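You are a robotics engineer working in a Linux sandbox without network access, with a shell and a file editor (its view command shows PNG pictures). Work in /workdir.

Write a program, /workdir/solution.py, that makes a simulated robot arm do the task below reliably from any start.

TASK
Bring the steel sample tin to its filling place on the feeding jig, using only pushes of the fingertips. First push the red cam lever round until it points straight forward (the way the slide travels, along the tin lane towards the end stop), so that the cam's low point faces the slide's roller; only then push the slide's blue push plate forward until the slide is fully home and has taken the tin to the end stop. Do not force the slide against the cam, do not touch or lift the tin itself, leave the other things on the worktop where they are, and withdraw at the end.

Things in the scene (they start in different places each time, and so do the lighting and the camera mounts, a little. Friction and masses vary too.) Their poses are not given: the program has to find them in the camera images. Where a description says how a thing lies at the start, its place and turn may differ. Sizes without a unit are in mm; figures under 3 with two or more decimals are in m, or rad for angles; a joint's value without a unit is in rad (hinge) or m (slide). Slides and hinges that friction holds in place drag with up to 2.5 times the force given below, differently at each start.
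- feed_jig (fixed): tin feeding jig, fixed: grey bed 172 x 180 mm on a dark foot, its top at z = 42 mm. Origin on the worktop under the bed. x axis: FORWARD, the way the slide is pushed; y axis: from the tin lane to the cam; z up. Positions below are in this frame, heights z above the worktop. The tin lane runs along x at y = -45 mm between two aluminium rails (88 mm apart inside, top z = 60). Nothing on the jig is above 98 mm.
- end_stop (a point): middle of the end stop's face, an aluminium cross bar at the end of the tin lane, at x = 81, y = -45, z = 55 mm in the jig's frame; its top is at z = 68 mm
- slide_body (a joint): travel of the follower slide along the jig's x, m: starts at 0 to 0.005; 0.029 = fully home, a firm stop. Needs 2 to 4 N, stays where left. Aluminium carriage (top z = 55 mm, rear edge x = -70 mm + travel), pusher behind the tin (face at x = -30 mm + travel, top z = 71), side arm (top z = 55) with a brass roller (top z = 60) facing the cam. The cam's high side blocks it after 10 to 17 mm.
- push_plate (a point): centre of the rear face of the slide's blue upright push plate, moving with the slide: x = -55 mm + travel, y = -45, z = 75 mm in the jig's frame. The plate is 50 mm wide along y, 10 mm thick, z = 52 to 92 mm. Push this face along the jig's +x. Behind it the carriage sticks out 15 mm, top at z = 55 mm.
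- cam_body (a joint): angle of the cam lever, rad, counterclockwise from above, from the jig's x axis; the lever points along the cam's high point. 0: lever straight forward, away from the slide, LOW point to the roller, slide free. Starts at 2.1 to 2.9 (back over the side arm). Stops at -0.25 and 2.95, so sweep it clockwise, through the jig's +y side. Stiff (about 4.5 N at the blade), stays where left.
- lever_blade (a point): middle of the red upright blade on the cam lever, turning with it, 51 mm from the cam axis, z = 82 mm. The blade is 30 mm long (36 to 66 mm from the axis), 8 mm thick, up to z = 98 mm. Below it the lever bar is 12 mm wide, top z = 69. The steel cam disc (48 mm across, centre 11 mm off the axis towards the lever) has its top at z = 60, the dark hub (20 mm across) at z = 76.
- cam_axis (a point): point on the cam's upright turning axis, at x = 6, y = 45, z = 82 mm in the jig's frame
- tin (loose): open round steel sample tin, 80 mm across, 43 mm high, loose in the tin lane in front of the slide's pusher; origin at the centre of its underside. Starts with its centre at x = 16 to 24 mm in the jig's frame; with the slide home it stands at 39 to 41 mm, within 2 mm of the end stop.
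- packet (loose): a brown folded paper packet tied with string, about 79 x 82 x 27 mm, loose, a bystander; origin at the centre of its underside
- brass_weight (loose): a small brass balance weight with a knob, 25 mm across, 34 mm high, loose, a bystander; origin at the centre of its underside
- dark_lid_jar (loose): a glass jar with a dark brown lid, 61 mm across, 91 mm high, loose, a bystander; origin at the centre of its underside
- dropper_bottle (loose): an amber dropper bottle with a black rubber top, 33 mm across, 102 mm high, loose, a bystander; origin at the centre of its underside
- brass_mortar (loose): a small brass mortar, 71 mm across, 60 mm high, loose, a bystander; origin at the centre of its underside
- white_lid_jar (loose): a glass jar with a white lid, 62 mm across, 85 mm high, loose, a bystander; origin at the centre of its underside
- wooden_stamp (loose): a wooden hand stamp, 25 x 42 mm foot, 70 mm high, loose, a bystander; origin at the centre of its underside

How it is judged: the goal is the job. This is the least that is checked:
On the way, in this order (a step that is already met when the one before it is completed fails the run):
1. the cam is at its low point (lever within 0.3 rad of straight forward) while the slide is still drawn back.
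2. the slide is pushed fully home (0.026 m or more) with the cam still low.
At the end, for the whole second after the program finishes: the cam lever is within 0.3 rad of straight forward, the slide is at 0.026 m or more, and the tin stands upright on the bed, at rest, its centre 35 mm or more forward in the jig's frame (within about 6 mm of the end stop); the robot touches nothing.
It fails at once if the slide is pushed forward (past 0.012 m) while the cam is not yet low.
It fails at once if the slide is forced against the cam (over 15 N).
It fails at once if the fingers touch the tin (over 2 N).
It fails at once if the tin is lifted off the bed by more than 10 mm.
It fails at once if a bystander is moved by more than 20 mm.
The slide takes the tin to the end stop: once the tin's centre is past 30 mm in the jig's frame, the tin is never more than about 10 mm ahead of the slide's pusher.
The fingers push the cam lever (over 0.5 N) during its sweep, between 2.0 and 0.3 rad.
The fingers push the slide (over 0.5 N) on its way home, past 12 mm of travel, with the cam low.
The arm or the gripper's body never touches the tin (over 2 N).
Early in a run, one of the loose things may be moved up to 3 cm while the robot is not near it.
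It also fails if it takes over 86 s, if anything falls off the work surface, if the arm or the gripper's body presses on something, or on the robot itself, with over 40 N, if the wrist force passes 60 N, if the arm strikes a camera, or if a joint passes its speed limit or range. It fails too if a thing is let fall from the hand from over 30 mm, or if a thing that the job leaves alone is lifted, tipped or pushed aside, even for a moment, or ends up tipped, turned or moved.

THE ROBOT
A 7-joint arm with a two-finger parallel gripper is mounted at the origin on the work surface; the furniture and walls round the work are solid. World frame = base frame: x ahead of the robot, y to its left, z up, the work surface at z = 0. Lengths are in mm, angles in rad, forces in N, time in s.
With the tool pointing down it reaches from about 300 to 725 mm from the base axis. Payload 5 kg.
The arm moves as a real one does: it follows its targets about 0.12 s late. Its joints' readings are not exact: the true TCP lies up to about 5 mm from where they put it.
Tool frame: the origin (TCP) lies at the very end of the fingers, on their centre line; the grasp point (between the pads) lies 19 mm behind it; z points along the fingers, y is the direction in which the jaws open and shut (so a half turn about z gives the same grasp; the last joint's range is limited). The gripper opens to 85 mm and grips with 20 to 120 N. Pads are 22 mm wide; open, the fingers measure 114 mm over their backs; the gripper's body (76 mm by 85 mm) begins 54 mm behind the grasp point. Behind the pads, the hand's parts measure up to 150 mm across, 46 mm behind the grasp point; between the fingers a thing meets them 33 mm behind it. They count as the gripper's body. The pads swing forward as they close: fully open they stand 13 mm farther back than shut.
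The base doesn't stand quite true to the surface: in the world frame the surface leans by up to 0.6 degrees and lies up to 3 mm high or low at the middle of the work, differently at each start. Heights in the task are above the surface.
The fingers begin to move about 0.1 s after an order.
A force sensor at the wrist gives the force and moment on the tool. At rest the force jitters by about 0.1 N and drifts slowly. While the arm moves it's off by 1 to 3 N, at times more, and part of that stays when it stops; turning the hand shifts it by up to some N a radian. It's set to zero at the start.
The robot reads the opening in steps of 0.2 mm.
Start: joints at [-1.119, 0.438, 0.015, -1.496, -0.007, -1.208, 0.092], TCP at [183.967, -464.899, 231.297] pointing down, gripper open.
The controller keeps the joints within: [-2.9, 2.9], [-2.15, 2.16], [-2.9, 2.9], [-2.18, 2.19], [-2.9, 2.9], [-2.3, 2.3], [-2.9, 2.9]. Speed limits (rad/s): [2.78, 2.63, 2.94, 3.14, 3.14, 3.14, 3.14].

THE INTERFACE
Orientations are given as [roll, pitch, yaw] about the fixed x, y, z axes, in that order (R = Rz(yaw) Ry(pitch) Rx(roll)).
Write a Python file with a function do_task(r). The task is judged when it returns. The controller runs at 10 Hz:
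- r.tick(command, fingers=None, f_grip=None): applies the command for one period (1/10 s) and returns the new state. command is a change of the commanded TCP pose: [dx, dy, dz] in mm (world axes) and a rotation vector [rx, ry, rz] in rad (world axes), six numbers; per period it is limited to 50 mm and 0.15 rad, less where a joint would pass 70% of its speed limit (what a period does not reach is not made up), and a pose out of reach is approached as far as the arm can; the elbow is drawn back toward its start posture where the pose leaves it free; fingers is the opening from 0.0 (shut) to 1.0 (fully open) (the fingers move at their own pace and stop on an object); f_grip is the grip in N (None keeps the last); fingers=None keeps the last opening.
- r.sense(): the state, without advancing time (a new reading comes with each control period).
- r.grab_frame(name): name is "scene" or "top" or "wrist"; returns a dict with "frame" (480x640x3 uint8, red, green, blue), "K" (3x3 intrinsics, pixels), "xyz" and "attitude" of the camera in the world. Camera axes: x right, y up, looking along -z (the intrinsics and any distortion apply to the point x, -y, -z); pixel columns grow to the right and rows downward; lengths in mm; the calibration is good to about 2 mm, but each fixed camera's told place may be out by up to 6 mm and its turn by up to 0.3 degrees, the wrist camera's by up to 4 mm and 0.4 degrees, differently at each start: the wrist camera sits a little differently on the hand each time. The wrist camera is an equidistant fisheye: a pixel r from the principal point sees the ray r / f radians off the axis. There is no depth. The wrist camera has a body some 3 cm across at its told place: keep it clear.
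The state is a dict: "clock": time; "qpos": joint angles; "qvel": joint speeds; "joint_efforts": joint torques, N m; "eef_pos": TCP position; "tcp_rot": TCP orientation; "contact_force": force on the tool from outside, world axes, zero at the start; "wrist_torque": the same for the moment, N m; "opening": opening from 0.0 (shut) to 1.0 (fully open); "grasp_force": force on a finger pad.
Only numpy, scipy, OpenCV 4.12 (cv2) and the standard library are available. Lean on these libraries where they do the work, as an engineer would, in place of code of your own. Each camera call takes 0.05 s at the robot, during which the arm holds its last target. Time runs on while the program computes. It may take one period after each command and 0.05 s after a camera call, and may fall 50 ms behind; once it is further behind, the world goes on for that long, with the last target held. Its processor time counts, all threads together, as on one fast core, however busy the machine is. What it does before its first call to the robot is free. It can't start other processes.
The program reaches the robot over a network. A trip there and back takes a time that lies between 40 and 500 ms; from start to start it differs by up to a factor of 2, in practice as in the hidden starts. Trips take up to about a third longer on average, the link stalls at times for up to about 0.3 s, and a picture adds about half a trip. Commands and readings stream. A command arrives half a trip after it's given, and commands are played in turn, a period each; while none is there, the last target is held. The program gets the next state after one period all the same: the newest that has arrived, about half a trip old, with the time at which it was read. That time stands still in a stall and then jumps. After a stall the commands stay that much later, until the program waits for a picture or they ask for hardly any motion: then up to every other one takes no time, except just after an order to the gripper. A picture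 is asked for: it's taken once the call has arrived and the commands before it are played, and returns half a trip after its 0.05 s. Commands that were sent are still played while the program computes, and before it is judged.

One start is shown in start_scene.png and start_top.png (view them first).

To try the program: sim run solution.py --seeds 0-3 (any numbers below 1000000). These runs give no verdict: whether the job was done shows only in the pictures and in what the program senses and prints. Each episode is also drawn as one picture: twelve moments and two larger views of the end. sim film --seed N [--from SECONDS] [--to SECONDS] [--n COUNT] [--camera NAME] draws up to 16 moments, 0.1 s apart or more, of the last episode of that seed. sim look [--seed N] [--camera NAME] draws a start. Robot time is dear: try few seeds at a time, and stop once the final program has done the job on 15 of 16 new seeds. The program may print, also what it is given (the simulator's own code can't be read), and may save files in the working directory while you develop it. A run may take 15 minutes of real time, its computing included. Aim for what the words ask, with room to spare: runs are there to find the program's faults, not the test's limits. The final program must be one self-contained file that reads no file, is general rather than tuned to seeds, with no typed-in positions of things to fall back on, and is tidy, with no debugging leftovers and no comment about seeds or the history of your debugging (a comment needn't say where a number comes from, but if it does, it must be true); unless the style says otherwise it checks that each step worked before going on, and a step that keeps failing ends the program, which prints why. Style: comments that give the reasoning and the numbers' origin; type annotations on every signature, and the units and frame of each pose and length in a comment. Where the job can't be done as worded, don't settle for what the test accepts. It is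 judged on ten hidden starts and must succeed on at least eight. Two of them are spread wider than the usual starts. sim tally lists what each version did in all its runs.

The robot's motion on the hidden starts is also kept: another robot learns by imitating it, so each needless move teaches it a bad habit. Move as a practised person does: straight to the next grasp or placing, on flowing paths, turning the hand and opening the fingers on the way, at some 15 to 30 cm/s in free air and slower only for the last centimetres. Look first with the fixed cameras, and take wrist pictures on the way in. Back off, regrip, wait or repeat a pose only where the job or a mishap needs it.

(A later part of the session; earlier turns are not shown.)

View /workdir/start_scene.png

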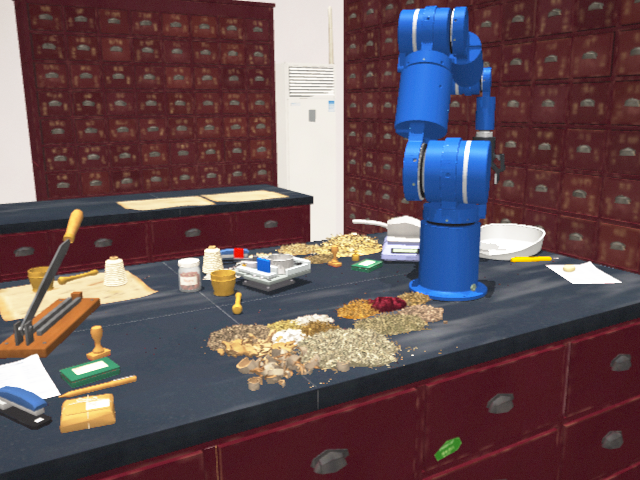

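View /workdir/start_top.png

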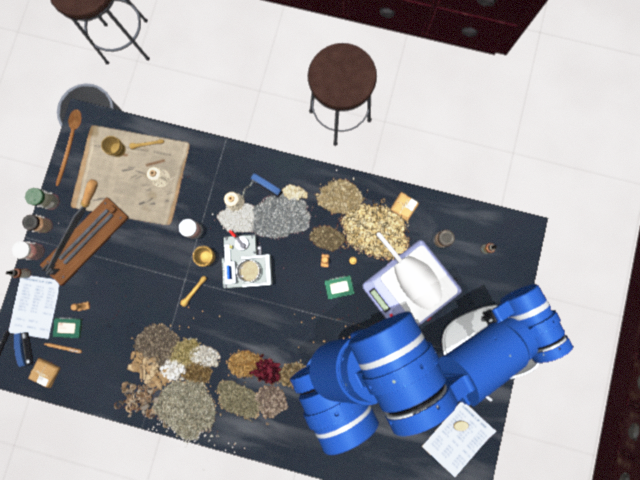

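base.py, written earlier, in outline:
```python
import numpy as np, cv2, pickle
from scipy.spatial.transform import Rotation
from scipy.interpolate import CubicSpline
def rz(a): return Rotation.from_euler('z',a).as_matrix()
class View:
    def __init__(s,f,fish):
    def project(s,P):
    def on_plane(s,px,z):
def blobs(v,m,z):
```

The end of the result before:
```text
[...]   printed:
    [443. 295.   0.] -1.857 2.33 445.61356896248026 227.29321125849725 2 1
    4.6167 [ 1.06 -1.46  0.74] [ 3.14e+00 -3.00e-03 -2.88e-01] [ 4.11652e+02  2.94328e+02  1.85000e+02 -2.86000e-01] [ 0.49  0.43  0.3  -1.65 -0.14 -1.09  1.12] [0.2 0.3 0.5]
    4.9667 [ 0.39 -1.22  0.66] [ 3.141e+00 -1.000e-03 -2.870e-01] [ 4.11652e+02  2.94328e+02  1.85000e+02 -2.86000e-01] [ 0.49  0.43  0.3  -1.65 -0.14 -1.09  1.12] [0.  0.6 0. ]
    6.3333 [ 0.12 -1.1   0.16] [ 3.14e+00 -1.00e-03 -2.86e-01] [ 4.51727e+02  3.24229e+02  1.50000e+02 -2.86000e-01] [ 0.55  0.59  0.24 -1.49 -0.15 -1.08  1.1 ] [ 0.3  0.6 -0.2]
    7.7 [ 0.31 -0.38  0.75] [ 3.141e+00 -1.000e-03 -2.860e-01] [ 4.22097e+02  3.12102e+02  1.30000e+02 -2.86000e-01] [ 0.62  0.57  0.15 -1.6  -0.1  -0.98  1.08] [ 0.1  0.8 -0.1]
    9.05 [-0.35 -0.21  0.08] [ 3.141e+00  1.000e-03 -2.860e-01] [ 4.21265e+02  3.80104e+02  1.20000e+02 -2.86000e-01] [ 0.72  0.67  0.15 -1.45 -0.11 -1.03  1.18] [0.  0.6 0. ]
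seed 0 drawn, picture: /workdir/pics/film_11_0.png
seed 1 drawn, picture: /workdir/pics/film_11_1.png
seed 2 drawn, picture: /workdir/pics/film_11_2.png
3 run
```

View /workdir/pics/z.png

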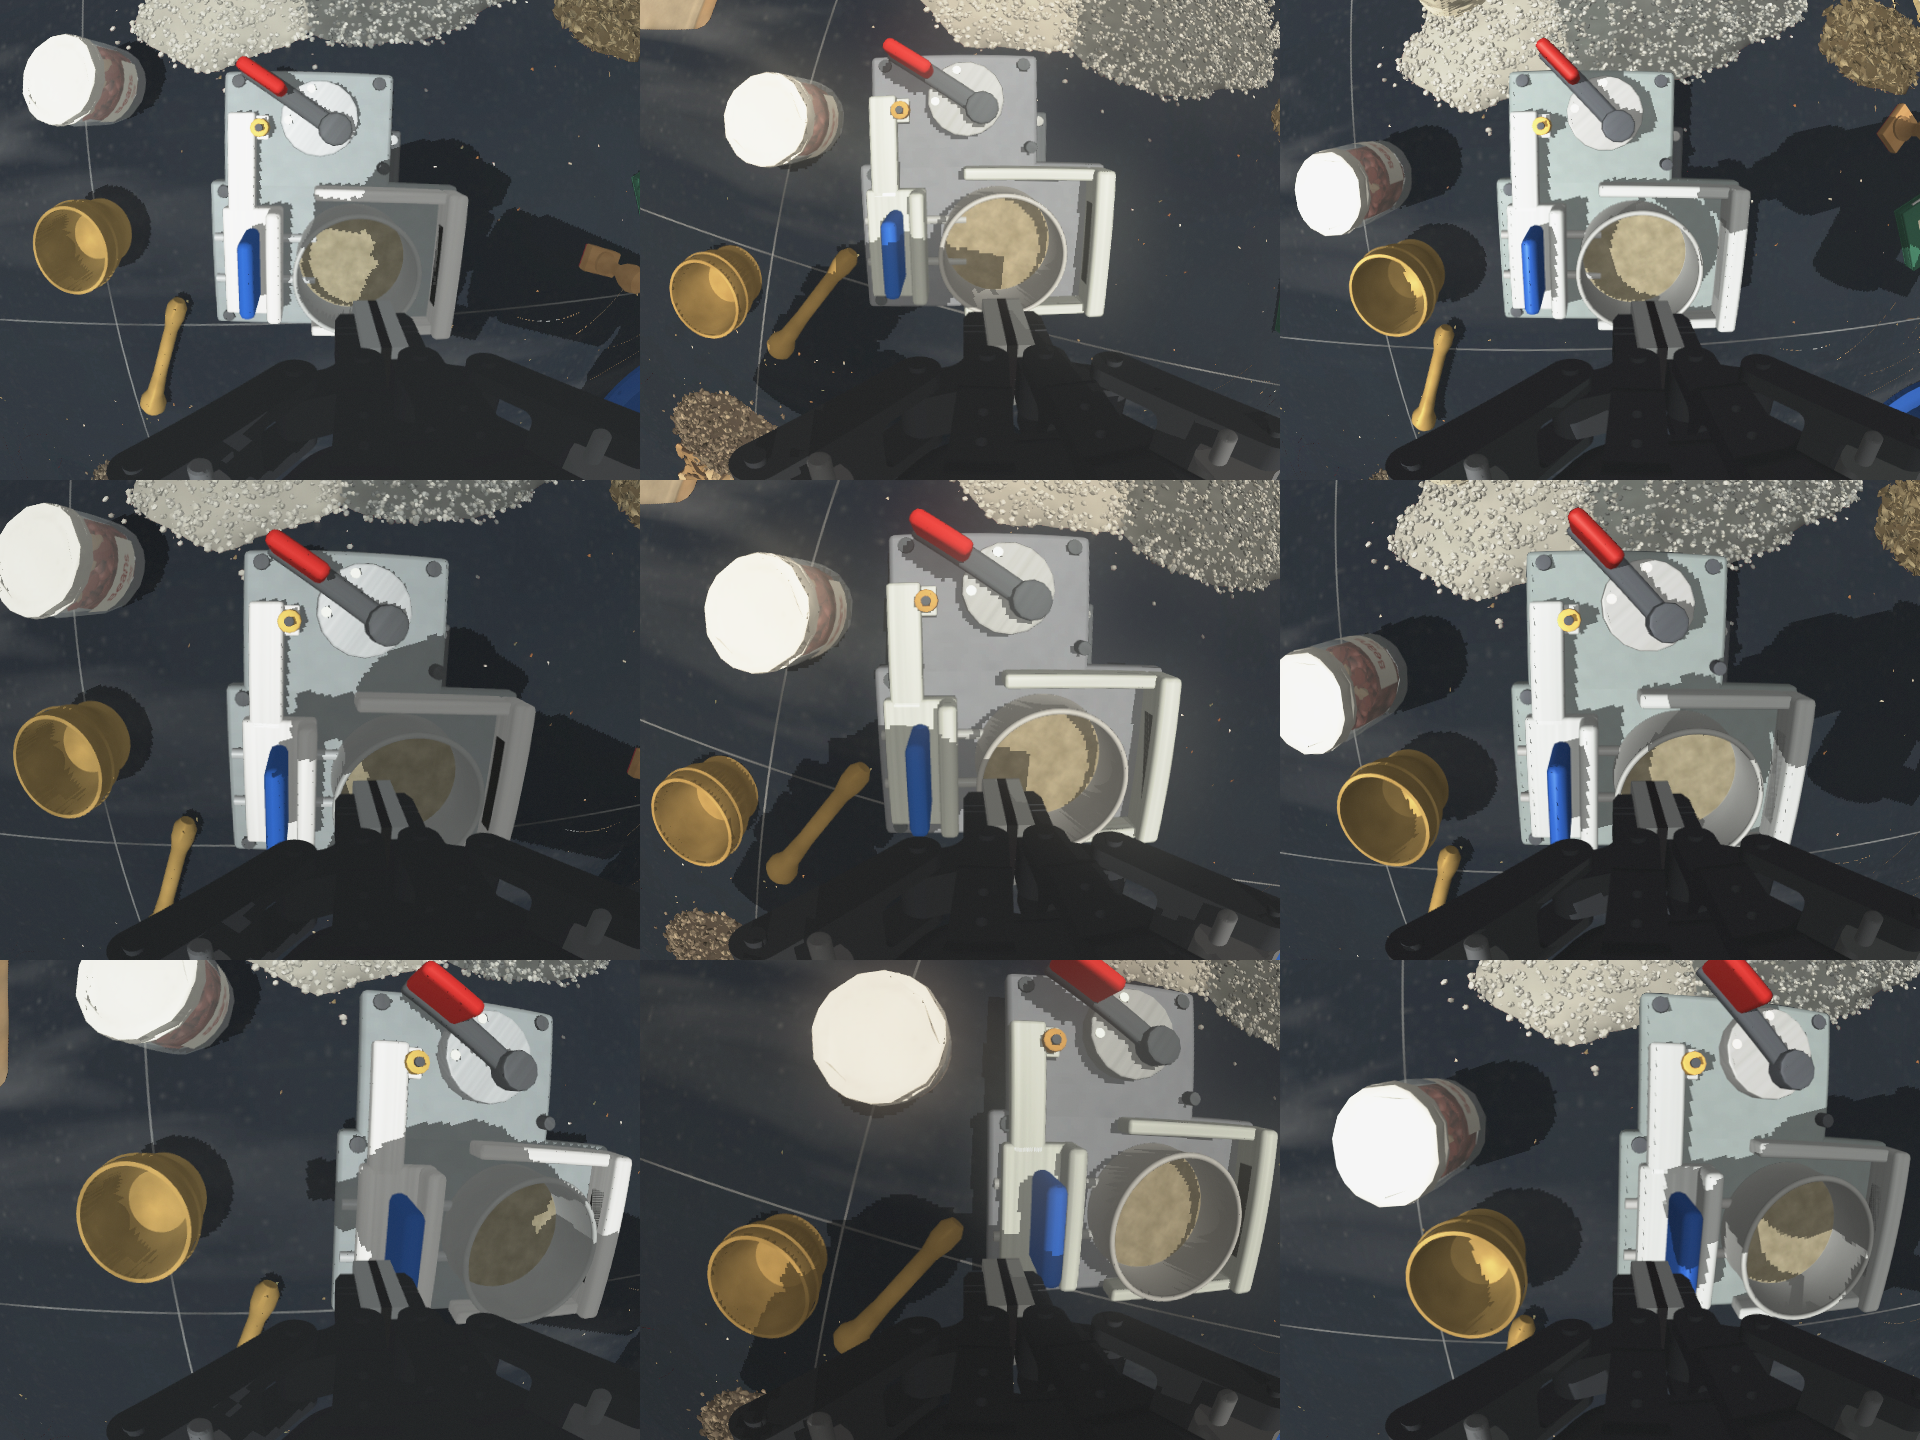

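```bash
cd /workdir; mv data/p1_346024.pkl data/w0.pkl; mv data/p1_358326.pkl data/w1.pkl; mv data/p1_329034.pkl data/w2.pkl
cat > fit0.py <<'E'
from base import *
from scipy.optimize import least_squares
from scipy.ndimage import map_coordinates
from scipy.spatial import ConvexHull
import itertools
T=np.linspace(0,2*np.pi,36,endpoint=False);N=np.c_[np.cos(T),np.sin(T)]
def box(x,y,z): return np.array(list(itertools.product(x,y,z)),float)
def big(m,near):
    n,l,st,c=cv2.connectedComponentsWithStats(m.astype(np.uint8))
    i=min([i for i in range(1,n) if st[i,4]>200],key=lambda i:np.linalg.norm(c[i]-near))
    return np.argwhere(l==i)[:,::-1]
ims=[];fs=[]
for k in range(3):
    D=pickle.load(open(f'data/w{k}.pkl','rb'));o,yaw,a=coarse(View(D['top'],False))
    v=View(D['w'][0],True);r,g,b=v.img.astype(float).transpose(2,0,1)
    W=lambda p,P:np.atleast_2d(P)@rz(p[3]).T+p[:3]
    p0=np.r_[o,yaw,a,2.5,2.5]
    B=big((b>1.8*r)&(b>1.35*g)&(b>50),v.project(W(p0,[-48,-45,80]))[0]);Rd=big((r>1.8*g)&(r>1.8*b)&(r>50),v.project(W(p0,[-40,70,90]))[0])
    hub=[(336,128),(343,107),(339,126)][k]
    def sup(P,rad):
        return (v.project(P)@N.T+(rad*v.K[0,0]/np.linalg.norm(P-v.p,axis=1))[:,None]).max(0)
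    def res(p):
        e=p[6]
        pl=W(p,box([-55+e,-45-e],[-70+e,-20-e],[55,92-e])+[p[5],0,0])
        bl=W(p,box([36+e,66-e],[-4+e,4-e],[69,98-e])@rz(p[4]).T+[6,45,0])
        return np.r_[sup(pl,e)-(B@N.T).max(0)-.3,sup(bl,e)-(Rd@N.T).max(0)-.3,3*(v.project(W(p,[6,45,75]))[0]-hub),(p[5]-2.5)*.3]
    s=least_squares(res,p0);p=s.x;print(p0.round(2),p.round(2),np.std(s.fun))
    row=[]
    for z in (42,60,68):
        X,Y=np.meshgrid(np.arange(-100,100,1/3),np.arange(100,-110,-1/3))
        u=v.project(W(p,np.c_[X.ravel(),Y.ravel(),np.full(X.size,z)])).astype(np.float32).reshape(*X.shape,2)
        im=cv2.remap(v.img[...,::-1].copy(),u,None,cv2.INTER_CUBIC)
        im[::30,::3]=(0,200,0);im[::3,::30]=(0,200,0);im[300]=im[:,300]=(0,0,255);row.append(im)
    ims.append(np.hstack(row))
    w=D['w'][0];Rt=rz(yaw+np.pi/2)@np.diag([1,-1,-1])
    for j in (0,3):
      im=cv2.resize(np.clip(D['w'][j]['frame'][270:390,320:440,::-1]*1.8,0,255).astype(np.uint8),None,fx=5,fy=5,interpolation=cv2.INTER_NEAREST)
      for q in v.project((box([11],[-7,0,7],[0,-37.5])-[70.975,-18.01,-143.56])@Rt.T+v.p):
        cv2.circle(im,tuple(((q-[320,270]+.5)*5).astype(int)),3,(0,0,255),-1)
      fs.append(im)
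cv2.imwrite('pics/z.png',np.vstack(ims));cv2.imwrite('pics/f.png',np.vstack([np.hstack(fs[::2]),np.hstack(fs[1::2])]))
E
python3 fit0.py
```

View /workdir/pics/z.png

View /workdir/pics/f.png

```text
[418.72 321.14   0.    -1.86   2.53   2.5    2.5 ] [411.36 325.24   7.59  -1.86   2.52   2.11   4.29] 0.6000363335331393
[423.38 379.97   0.    -1.53   2.53   2.5    2.5 ] [426.76 377.7    2.76  -1.5    2.52  -1.77   4.24] 0.7088108172910274
[443.26 295.45   0.    -1.86   2.33   2.5    2.5 ] [436.25 297.35   2.35  -1.84   2.3    1.33   4.24] 0.5558905602363863
```

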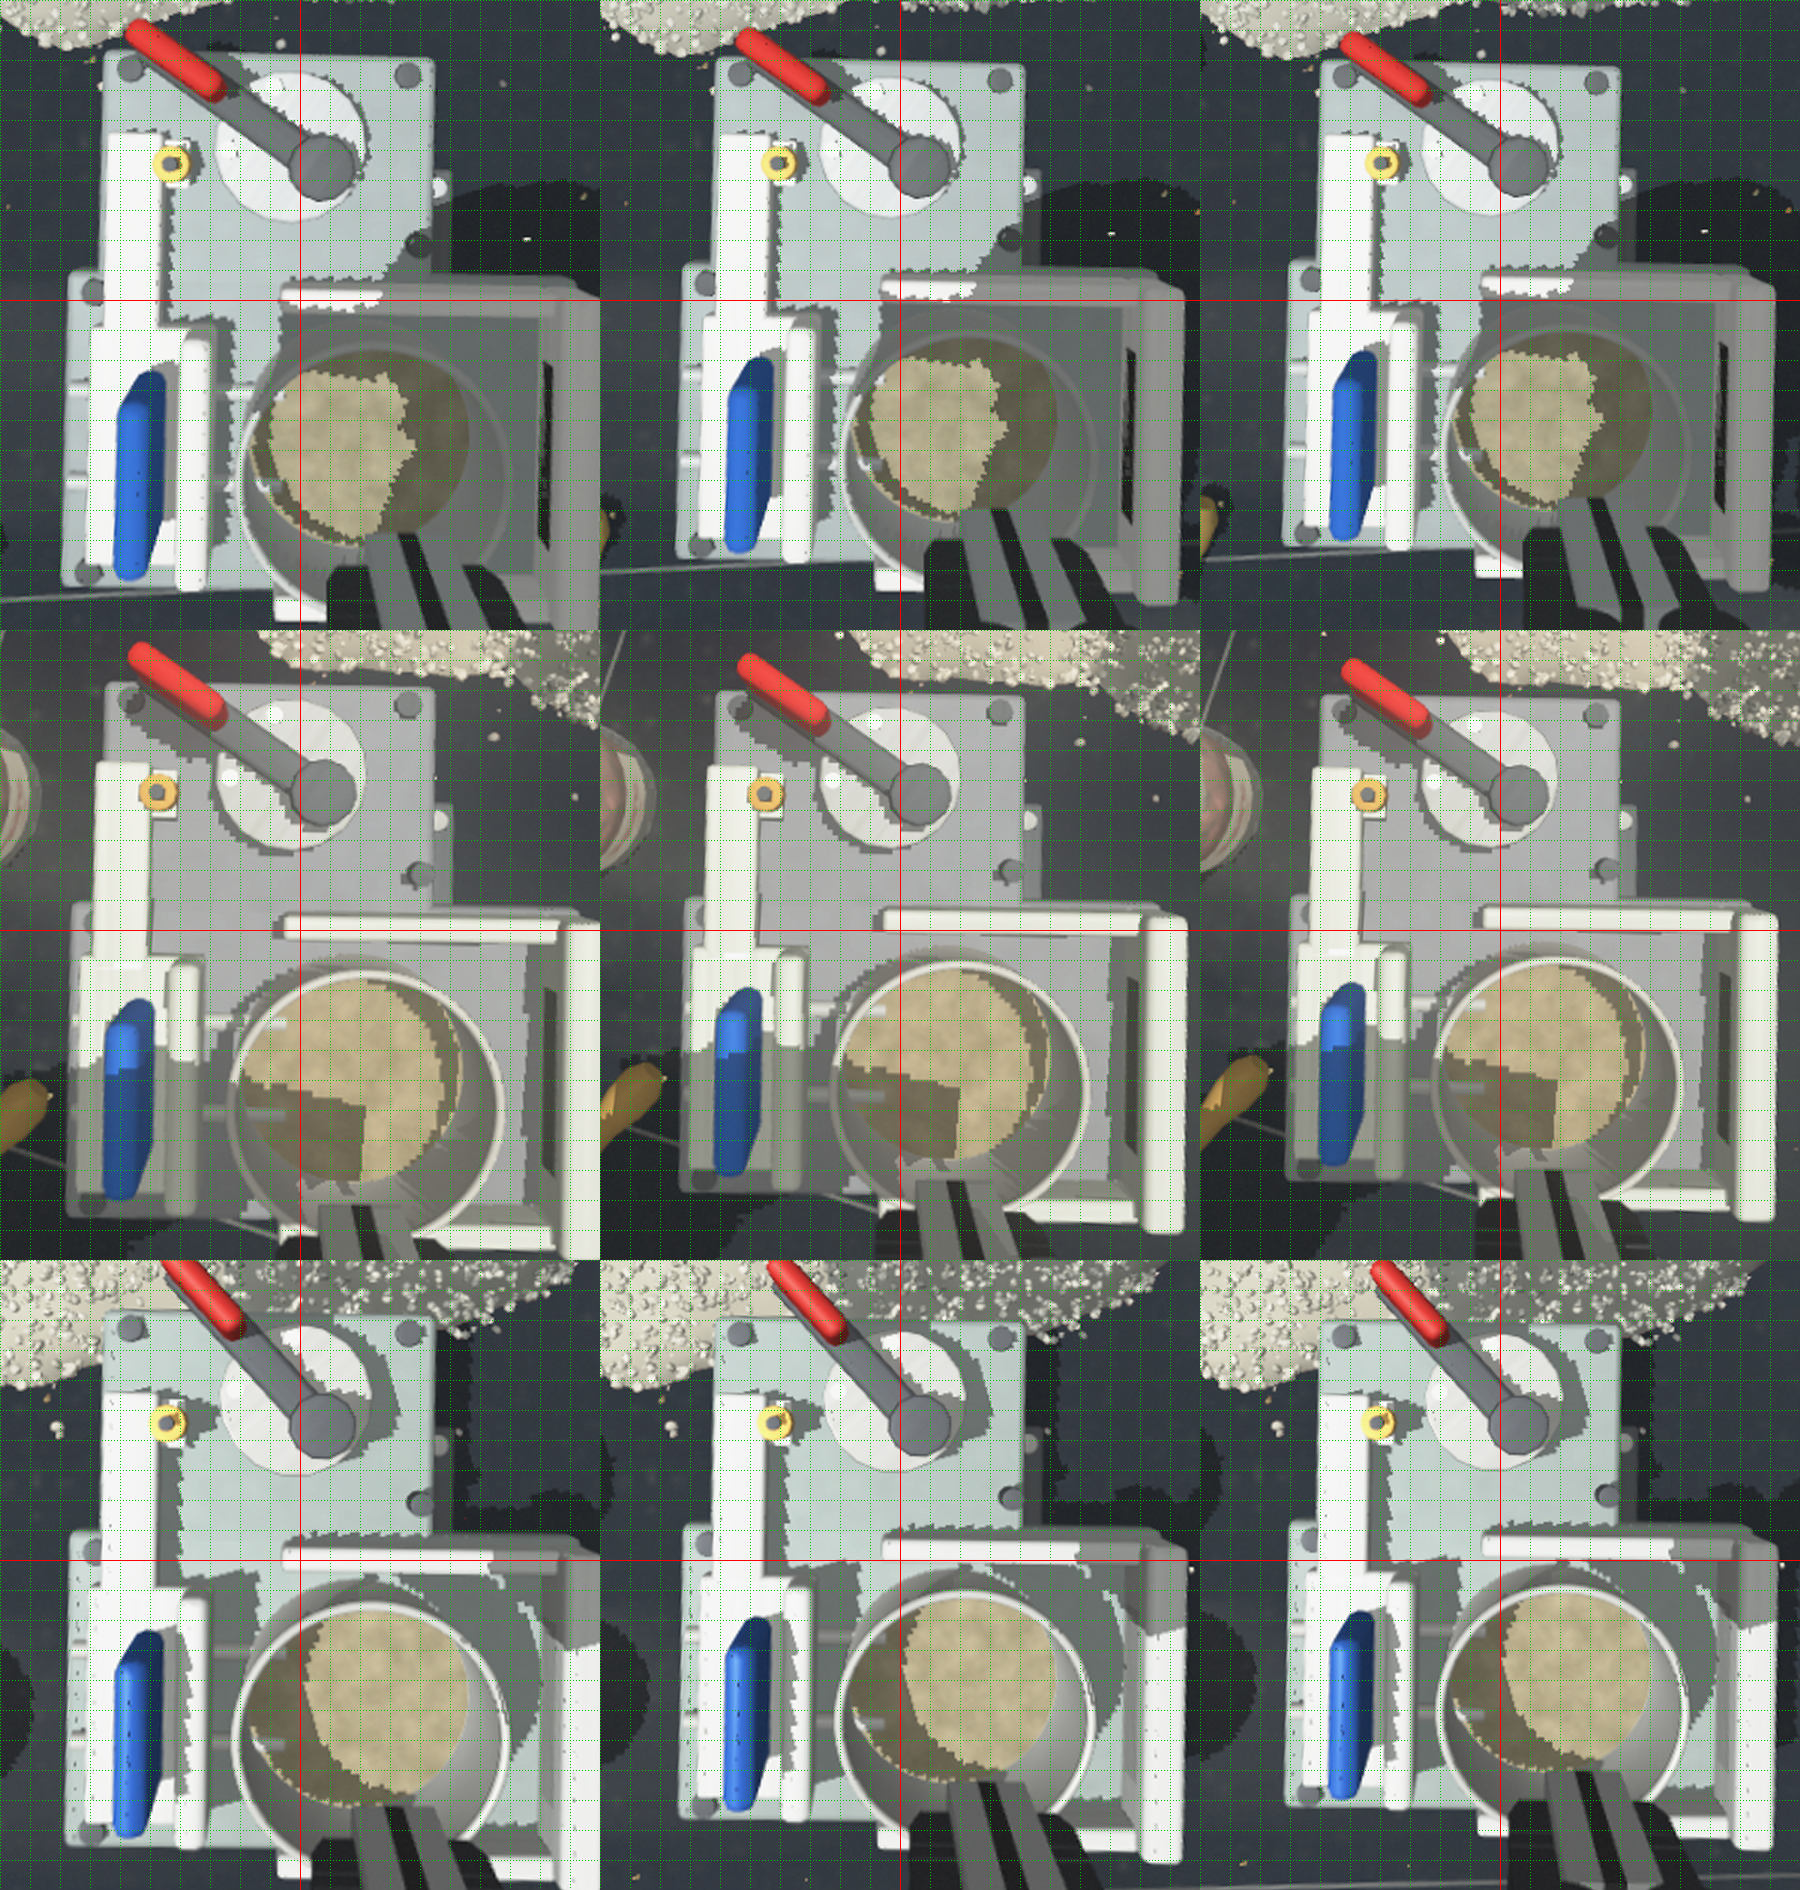

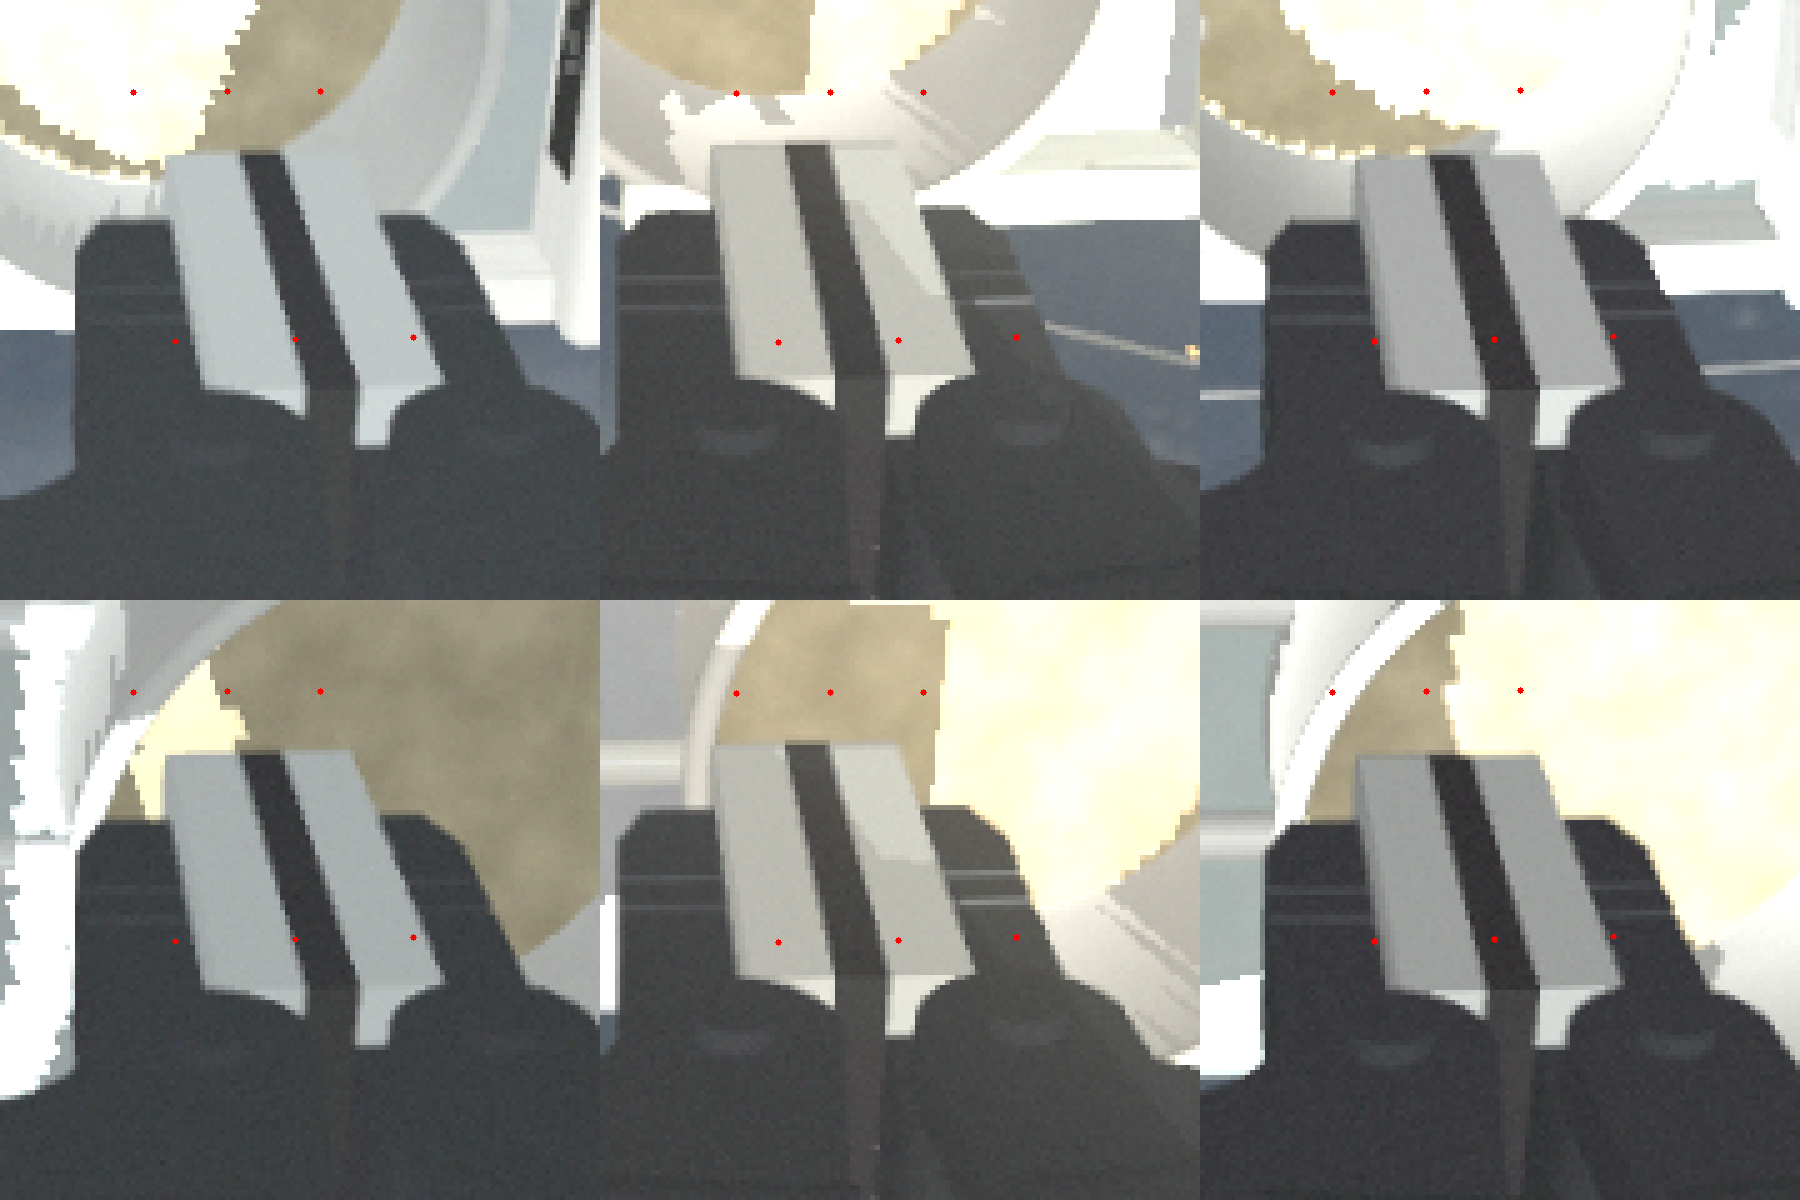

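```bash
cd /workdir; cat > solution.py <<'E'
"""Feed the sample tin: sweep the cam lever forward, then push the slide home.

The top camera finds the jig roughly and one wrist picture on the way in fixes
it. The shut fingers then serve as a peg that points down and keeps one turn
throughout. A wrist picture after each push checks it.

Lengths are in mm, angles in rad, forces in N, time in s. Frames: world (robot
base), jig (x forward, y to the cam, z up from the worktop) and tool. A "pose"
is the TCP's [x, y, z, yaw] in the world, fingers pointing down.
"""
import itertools
from typing import Any, NamedTuple

import cv2
import numpy as np
from numpy.typing import ArrayLike
from scipy.interpolate import BSpline
from scipy.ndimage import gaussian_filter1d, map_coordinates
from scipy.optimize import least_squares
from scipy.spatial.transform import Rotation

# ---- The jig, from the task's description (mm, jig frame) ----
CAM_AXIS = np.array([6.0, 45.0, 0.0])
BLADE_RADIUS = 51.0
BLADE_HALF_THICKNESS = 4.0
LANE_Y = -45.0
PLATE_REAR_X = -55.0  # at zero travel
HOME_TRAVEL = 29.0

# ---- The jig, measured in wrist pictures (mm, jig frame) ----
PLATE_ROUNDING = 3.5
BLADE_ROUNDING = 3.5
# Straight edges of light metal against the dark worktop, as (from, to), running
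# counterclockwise round the jig.
BED_EDGES = (
    ((93.0, -90.0, 67.0), (93.0, 0.0, 67.0)),      # far side of the end stop
    ((44.0, 48.0, 41.0), (44.0, 77.0, 41.0)),      # cam deck, front
    ((39.0, 82.0, 41.0), (-59.0, 82.0, 41.0)),     # cam deck, outer side
    ((-64.0, 77.0, 41.0), (-64.0, 60.0, 41.0)),    # cam deck, rear
    ((-77.0, 3.0, 41.0), (-77.0, -90.0, 41.0)),    # tin lane, rear
)

# ---- The shut fingertips (mm, tool frame) ----
PAD_HALF_WIDTH = 11.0   # along x: the pads are 22 wide
BACK_HALF_WIDTH = 14.5  # along y: 114 over the backs less the 85 opening, halved

FIXED, CAM, SLIDE = range(3)  # the jig's bodies
GREY, RED, BLUE = range(3)    # a picture's channels


class StepFailed(Exception):
    """A step did not work and the job cannot go on."""


def turn_z(angle: float) -> np.ndarray:
    """Rotation matrix for `angle` (rad) about z."""
    c, s = np.cos(angle), np.sin(angle)
    return np.array([[c, -s, 0.0], [s, c, 0.0], [0.0, 0.0, 1.0]])


class Jig(NamedTuple):
    """Where the jig stands and how its two joints are set."""

    x: float       # origin, mm, world
    y: float
    z: float
    yaw: float     # direction of the jig's x axis, rad, world
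    lever: float   # rad from the jig's x axis
    travel: float  # mm along the jig's x axis

    def to_world(self, points: ArrayLike, body: ArrayLike = FIXED) -> np.ndarray:
        """Points in mm on a body (jig frame at zero joint value; the cam's about its axis) -> mm, world."""
        points, body = np.asarray(points, float), np.asarray(body)[..., None]
        points = np.where(body == CAM, points @ turn_z(self.lever).T + CAM_AXIS, points)
        points = np.where(body == SLIDE, points + [self.travel, 0.0, 0.0], points)
        return points @ turn_z(self.yaw).T + self[:3]


class View:
    """One picture with its camera's geometry."""

    def __init__(self, shot: dict[str, Any], fisheye: bool) -> None:
        self.fisheye = fisheye
        intrinsics = np.asarray(shot["K"], float)
        self.focal, self.centre = intrinsics[0, 0], intrinsics[:2, 2]  # pixels
        self.place = np.array(shot["xyz"], float)  # mm, world
        # Columns: the picture's right, down and ahead, in the world.
        self.axes = Rotation.from_euler("xyz", shot["attitude"]).as_matrix() * [1, -1, -1]
        # A logarithm and colour ratios, so that an edge is as strong in shadow as
        # in light; the added 20 grey levels keep the noise of dark pixels down.
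        red, green, blue = np.moveaxis(shot["frame"].astype(np.float32) + 20, 2, 0)
        self.channels = np.stack([0.5 * np.log(red + green + blue),
                                  (red - green) / (red + green),
                                  (blue - red) / (blue + red)])

    def project(self, points: ArrayLike) -> np.ndarray:
        """Points (mm, world) -> pixels (column, row)."""
        local = (np.asarray(points) - self.place) @ self.axes
        side, ahead = local[..., :2], local[..., 2:]
        if not self.fisheye:
            return self.centre + self.focal * side / ahead
        off_axis = np.linalg.norm(side, axis=-1, keepdims=True) + 1e-9
        return self.centre + self.focal * side * np.arctan2(off_axis, ahead) / off_axis

    def ray(self, pixel: ArrayLike) -> np.ndarray:
        """Unit direction (world) seen by a pixel (column, row)."""
        side = (np.asarray(pixel) - self.centre) / self.focal
        if self.fisheye:
            angle = np.linalg.norm(side) + 1e-9
            side = side * np.tan(angle) / angle
        direction = self.axes @ np.append(side, 1.0)
        return direction / np.linalg.norm(direction)

    def sample(self, channel: ArrayLike, pixels: np.ndarray) -> np.ndarray:
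        """Interpolated values of a channel at pixels (column, row)."""
        where = np.broadcast_arrays(channel, pixels[..., 1], pixels[..., 0])
        return map_coordinates(self.channels, where, order=1, mode="nearest")


# --------------------------------------------------------------------------
# Finding the jig roughly, from above
# --------------------------------------------------------------------------

def colour_spots(view: View, mask: np.ndarray, height: float) -> list[np.ndarray]:
    """Centres (mm, world, at z = `height`) of the mask's blobs that could be the blade or the plate."""
    _, _, stats, centres = cv2.connectedComponentsWithStats(mask.astype(np.uint8))
    drop = view.place[2] - height
    areas = stats[1:, cv2.CC_STAT_AREA] * (drop / view.focal) ** 2
    # Their tops are 240 and 500 mm^2; blur takes some away and a visible side adds some.
    rays = [view.ray(centre) for centre in centres[1:][(areas > 60) & (areas < 1500)]]
    return [view.place - ray * drop / ray[2] for ray in rays]


def find_jig(top: View) -> Jig | None:
    """The jig to about 10 mm, from the blue plate and the red blade in the top picture."""
    redness, blueness = top.channels[RED], top.channels[BLUE]
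    plates = colour_spots(top, blueness > 0.27, 85.0)
    # Unlike wood and brass, the blade has about as much blue in it as green.
    blades = colour_spots(top, (redness > 0.17) & (-blueness < 1.4 * redness), 90.0)

    # Over the lever's starting range the blade draws steadily nearer the plate,
    # so their distance gives the lever's angle, and then their bearing the yaw.
    travel = 2.5  # mm, the middle of its starting range
    plate_middle = np.array([PLATE_REAR_X + 5.0 + travel, LANE_Y, 0.0])  # mm, jig
    levers = np.linspace(2.0, 2.95, 40)
    spans = (CAM_AXIS - plate_middle)[:2] + BLADE_RADIUS * np.c_[np.cos(levers), np.sin(levers)]
    bed = np.array(list(itertools.product(range(-60, 41, 10), range(-90, 76, 10), [42])))  # mm, jig

    candidates = []
    for plate, blade in itertools.product(plates, blades):
        dx, dy, _ = blade - plate
        misfit = np.abs(np.linalg.norm(spans, axis=1) - np.hypot(dx, dy))  # mm
        best = misfit.argmin()
        if misfit[best] < 12.0:
            yaw = np.arctan2(dy, dx) - np.arctan2(spans[best, 1], spans[best, 0])
            x, y, _ = plate - turn_z(yaw) @ plate_middle
            candidates.append(Jig(x, y, 0.0, yaw, levers[best], travel))
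    # Of several such pairs, the true one has the light bed under it.
    return max(candidates, default=None,
               key=lambda jig: top.sample(GREY, top.project(jig.to_world(bed))).mean())


# --------------------------------------------------------------------------
# Measuring the jig in a wrist picture
# --------------------------------------------------------------------------

def circle(x: float, y: float, z: float, radius: float) -> np.ndarray:
    """Points round a level circle (mm, in the frame of its centre)."""
    angles = np.linspace(0.0, 2 * np.pi, 48, endpoint=False)
    return [x, y, z] + radius * np.c_[np.cos(angles), np.sin(angles), np.zeros_like(angles)]


def rounded_box(low: ArrayLike, high: ArrayLike, rounding: float) -> np.ndarray:
    """Points whose hull is a box with rounded edges (mm, in the frame of its corners)."""
    corners = np.array(list(itertools.product(*zip(np.add(low, rounding), np.subtract(high, rounding)))))
    ball = np.vstack([circle(0, 0, np.sin(tilt), np.cos(tilt))[::3] for tilt in np.linspace(-1.5, 1.5, 9)])
    return (corners[:, None] + rounding * ball).reshape(-1, 3)


def in_sight(pixels: np.ndarray) -> np.ndarray:
    """Which pixels (column, row) lie in the wrist picture, clear of where the shut hand shows in it."""
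    column, row = pixels[..., 0], pixels[..., 1]
    hand_top = np.where((column > 315) & (column < 435), 285, 345)
    return (column > 5) & (column < 635) & (row > 5) & (row < hand_top)


def outline(view: View, jig: Jig) -> tuple[np.ndarray, ...]:
    """Points along the edges the jig should show: (mm on their body, body, channel, normal).

    A normal is a unit vector in the picture along which the channel's value falls.
    """
    solids = (  # points (mm on the body), body, channel, +1 if the channel is higher inside
        (rounded_box((-55, -70, 52), (-45, -20, 92), PLATE_ROUNDING), SLIDE, BLUE, 1),
        (rounded_box((36, -4, 66), (66, 4, 98), BLADE_ROUNDING), CAM, RED, 1),
        (circle(0, 0, 75, 10), CAM, GREY, -1),  # hub
        (circle(11, 0, 60, 24), CAM, GREY, 1),  # cam disc
    )
    lines = [(np.array(edge), FIXED, GREY, 1) for edge in BED_EDGES]
    for cloud, body, channel, sign in solids:
        pixels = view.project(jig.to_world(cloud, body)).astype(np.float32)
        hull = cv2.convexHull(pixels, clockwise=True, returnPoints=False).ravel()
        lines.append((cloud[np.append(hull, hull[0])], body, channel, sign))

    parts = []
    for line, body, channel, sign in lines:
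        along = path_length(view.project(jig.to_world(line, body)))
        marks = interpolate(np.arange(0.0, along[-1], 4.0), along, line)  # every 4 pixels
        step = np.diff(view.project(jig.to_world(marks, body)), axis=0)
        normals = sign * np.c_[-step[:, 1], step[:, 0]] / np.linalg.norm(step, axis=1, keepdims=True)
        points = (marks[1:] + marks[:-1]) / 2
        seen = in_sight(view.project(jig.to_world(points, body)))
        parts.append((points[seen], np.full(seen.sum(), body), np.full(seen.sum(), channel), normals[seen]))
    return tuple(np.concatenate(column) for column in zip(*parts))


def path_length(points: np.ndarray) -> np.ndarray:
    """Distance along a polyline at each of its points, in the points' unit."""
    return np.append(0.0, np.cumsum(np.linalg.norm(np.diff(points, axis=0), axis=1)))


def interpolate(wanted: np.ndarray, known: np.ndarray, rows: np.ndarray) -> np.ndarray:
    """np.interp for each column of `rows`."""
    return np.column_stack([np.interp(wanted, known, column) for column in rows.T])


class Edges:
    """The jig's outline, each point paired with the strongest edge within `reach` pixels along its normal."""

    def __init__(self, view: View, jig: Jig, reach: float) -> None:
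        self.view = view
        self.points, self.body, self.channel, self.normals = outline(view, jig)
        offsets = np.arange(-reach, reach + 0.25, 0.5)  # pixels
        expected = view.project(jig.to_world(self.points, self.body))
        across = expected[:, None] + offsets[:, None] * self.normals[:, None]
        fall = (view.sample(self.channel[:, None], across - self.normals[:, None])
                - view.sample(self.channel[:, None], across + self.normals[:, None]))
        fall = gaussian_filter1d(fall, 1.0, axis=1)
        self.pixels = expected + offsets[fall.argmax(axis=1), None] * self.normals
        self.found = fall.max(axis=1) > np.where(self.channel == GREY, 0.03, 0.12)

    def misfit(self, jig: Jig) -> np.ndarray:
        """Pixels from each outline point to its edge, along the normal."""
        expected = self.view.project(jig.to_world(self.points, self.body))
        return np.sum((expected - self.pixels) * self.normals, axis=1)


def fit_jig(view: View, guess: Jig, doubt: Jig) -> Jig | None:
    """Fit the jig's outline to a wrist picture; `doubt` is how far off each figure of `guess` may be."""

    def residuals(figures: np.ndarray, edges: Edges, used: np.ndarray) -> np.ndarray:
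        return np.append(edges.misfit(Jig(*figures))[used], 2 * (figures - guess) / doubt)

    jig = guess
    for reach in (50, 30, 15, 8, 5, 3):  # pixels
        edges = Edges(view, jig, reach)
        # Red and blue are unmistakable from afar; grey edges only count once the fit is close.
        used = edges.found & ((edges.channel != GREY) | (reach <= 15))
        jig = Jig(*least_squares(residuals, jig, x_scale=doubt, loss="cauchy", f_scale=reach / 5,
                                 bounds=(np.subtract(guess, 3 * np.array(doubt)), np.add(guess, 3 * np.array(doubt))),
                                 max_nfev=8, args=(edges, used)).x)
    # Believe the fit only if blade, plate and metal each lie on most of their outline.
    matched = edges.found & (np.abs(edges.misfit(jig)) < 1.5)
    counts = np.bincount(edges.channel, minlength=3)
    return jig if np.all(np.bincount(edges.channel[matched], minlength=3) > 0.5 * counts) else None


def correct_mount(view: View, pose: np.ndarray) -> None:
    """Shift the wrist camera's told place so that the shut pads appear where the hand (`pose`) has them.

    This takes the mount's error out of the one thing that matters: where the
    jig is relative to the fingertips.
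    """
    tool_axes = turn_z(pose[3]) * [1, -1, -1]
    drawing = np.full(view.channels[GREY].shape, -1.0, np.float32)
    # The fingers' side that faces the camera, as it shows in wrist pictures: dark
    # backs, light pads, dark seam. Each is (half width, z from, z to; mm, tool), shade.
    for half, near, far, shade in ((11.0, -14.0, -42.0, 0), (7.2, 0.0, -37.5, 1), (1.5, 0.0, -42.0, 0)):
        corners = [(PAD_HALF_WIDTH, y, z) for y, z in ((-half, near), (half, near), (half, far), (-half, far))]
        pixels = view.project(pose[:3] + corners @ tool_axes.T)
        cv2.fillConvexPoly(drawing, np.round(16 * pixels).astype(np.int32), shade, shift=4)
    left, top, width, height = cv2.boundingRect((drawing >= 0).astype(np.uint8))
    template = drawing[top:top + height, left:left + width]
    reach = 24  # pixels, 9 mm at the fingertips
    window = view.channels[GREY, top - reach:top + height + reach, left - reach:left + width + reach]
    scores = cv2.matchTemplate(window - window.mean(), template, cv2.TM_CCOEFF_NORMED,
                               mask=(template >= 0).astype(np.uint8))
    _, score, _, best = cv2.minMaxLoc(np.nan_to_num(scores, posinf=0.0))
    if score > 0.6:  # otherwise the told place stands
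        tip = pose[:3] + tool_axes @ [PAD_HALF_WIDTH, 0.0, 0.0]  # mm, world
        seen = view.project(tip) + best - reach
        view.place = tip - view.ray(seen) * np.linalg.norm(tip - view.place)
    view.score = score
E
cat > cal.py <<'E'
import solution as S, pickle, time
from solution import *
np.set_printoptions(suppress=True,precision=2,linewidth=150)
data=[];ims=[]
for k in range(3):
    D=pickle.load(open(f'data/w{k}.pkl','rb'));g=find_jig(View(D['top'],False));print(np.array(g))
    for i in (1,2,3,4):
        v=View(D['w'][i],True);yaw=np.arctan2(v.axes[1,0],v.axes[0,0])+np.pi/2
        pose=np.r_[v.place-(turn_z(yaw)*[1,-1,-1])@[70.975,-18.01,-143.56],yaw];p=v.place.copy()
        t=time.process_time();correct_mount(v,pose);j=fit_jig(v,g,Jig(10,10,5,.1,.2,2))
        print(k,i,None if j is None else np.array(j),(v.place-p)@turn_z(yaw),round(v.score,2),round(time.process_time()-t,3))
        if j is None: continue
        e=Edges(v,j,3);data.append((k,v,j));im=D['w'][i]['frame'][...,::-1].copy()
        for q,m in zip(v.project(j.to_world(e.points,e.body)),e.found&(abs(e.misfit(j))<1.5)): cv2.circle(im,tuple(np.round(q).astype(int)),1,(0,255,0) if m else (255,0,255),-1)
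        if i in(1,3): ims.append(im)
cv2.imwrite('pics/z.png',np.vstack([np.hstack(ims[::2]),np.hstack(ims[1::2])]))
# bundle: shared jig per start, with tilt; free edge offsets
B0=np.array(S.BED_EDGES);ax=[0,0,1,0,0]
for pr,br in ((2.5,2.5),(3,3),(3.5,3.5),(4,3.9)):
  S.PLATE_ROUNDING,S.BLADE_ROUNDING=pr,br
  E=[(k,Edges(v,j,4)) for k,v,j in data]
  def res(x):
    out=[]
    for n,(k,e) in enumerate(E):
        P=e.points.copy()
        for m in range(5): P[(e.body==0)&(abs(e.points[:,ax[m]]-B0[m,0,ax[m]])<1e-6),ax[m]]+=x[24+m]
        j=Jig(*x[8*k:8*k+6]);W=j.to_world(P,e.body)-j[:3]
        W=Rotation.from_rotvec([*x[8*k+6:8*k+8]/57.3,0]).apply(W)+j[:3]+x[31+3*n:34+3*n]
        out.append((np.sum((e.view.project(W)-e.pixels)*e.normals,1)+np.r_[0,x[29:31]][e.channel])[e.found])
    return np.r_[np.concatenate(out),x[31:]*3]
  x0=np.r_[np.concatenate([np.r_[[d[2] for d in data if d[0]==k][0],0,0] for k in range(3)]),np.zeros(7+3*len(E))]
  s=least_squares(res,x0,loss='soft_l1',f_scale=.4,x_scale='jac');print(pr,s.cost,s.x[24:31]);print(s.x[:24].reshape(3,8))
E
python3 cal.py
```

View /workdir/pics/z.png

```text
[418.04 320.25   0.    -1.86   2.54   2.5 ]
0 1 [415.8  327.85   5.98  -1.89   2.54   4.53] [ 3.29  2.92 -1.82] 0.89 0.073
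0 2 [417.17 326.82   4.41  -1.89   2.54   4.97] [ 4.3   2.92 -2.28] 0.89 0.067
0 3 None [ 3.64  2.56 -1.92] 0.88 0.079
0 4 [416.28 326.9    3.56  -1.88   2.52   4.87] [ 3.98  2.56 -2.08] 0.88 0.065
[421.92 378.92   0.    -1.52   2.51   2.5 ]
1 1 [430.31 376.64   1.42  -1.51   2.54  -0.61] [ 3.46 -1.49 -1.31] 0.86 0.064
1 2 [430.52 375.39   1.11  -1.51   2.54  -0.21] [ 3.15 -2.23 -1.09] 0.86 0.059
1 3 [430.3  375.77   1.15  -1.51   2.54  -0.45] [ 3.13 -1.86 -1.13] 0.86 0.069
1 4 [430.51 375.57  -0.08  -1.51   2.53  -0.33] [ 3.49 -2.23 -1.24] 0.85 0.064
[443.08 294.26   0.    -1.85   2.34   2.5 ]
2 1 [440.84 298.47   0.53  -1.85   2.31   2.79] [ 4.01  1.82 -1.99] 0.86 0.062
2 2 [441.46 297.97  -0.1   -1.86   2.31   3.18] [ 4.69  1.81 -2.29] 0.86 0.06
2 3 None [ 4.35  1.82 -2.14] 0.86 0.069
2 4 [441.19 298.43  -0.49  -1.86   2.31   3.18] [ 4.69  1.82 -2.29] 0.85 0.063
2.5 481.81748151853026 [ 1.98  1.96  0.85 -1.85  0.31 -0.16 -0.94]
[[416.35 328.3    2.63  -1.88   2.53   4.22   1.01  -0.07]
 [429.5  376.43  -1.23  -1.51   2.53  -0.47   0.47   0.5 ]
 [440.79 299.18  -2.06  -1.86   2.31   2.73   0.77   0.21]]
3 467.73787850681606 [ 2.04  2.    0.83 -1.8   0.39  0.02 -0.75]
[[416.35 328.4    2.71  -1.88   2.53   4.26   1.09  -0.09]
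 [429.51 376.54  -1.19  -1.51   2.53  -0.44   0.55   0.52]
 [440.82 299.28  -2.    -1.86   2.31   2.77   0.84   0.19]]
3.5 462.8148719799658 [ 2.23  2.07  0.84 -1.83  0.39  0.23 -0.57]
[[416.4  328.49   2.64  -1.88   2.53   4.24   1.21  -0.14]
 [429.54 376.59  -1.42  -1.51   2.53  -0.45   0.6    0.5 ]
 [440.86 299.34  -2.17  -1.86   2.31   2.79   0.93   0.14]]
4 459.2282818101567 [ 2.35  2.13  0.87 -1.88  0.38  0.38 -0.41]
[[416.36 328.56   2.53  -1.88   2.53   4.22   1.3   -0.12]
 [429.52 376.62  -1.59  -1.51   2.53  -0.49   0.67   0.53]
 [440.81 299.36  -2.37  -1.86   2.31   2.77   0.99   0.16]]
```

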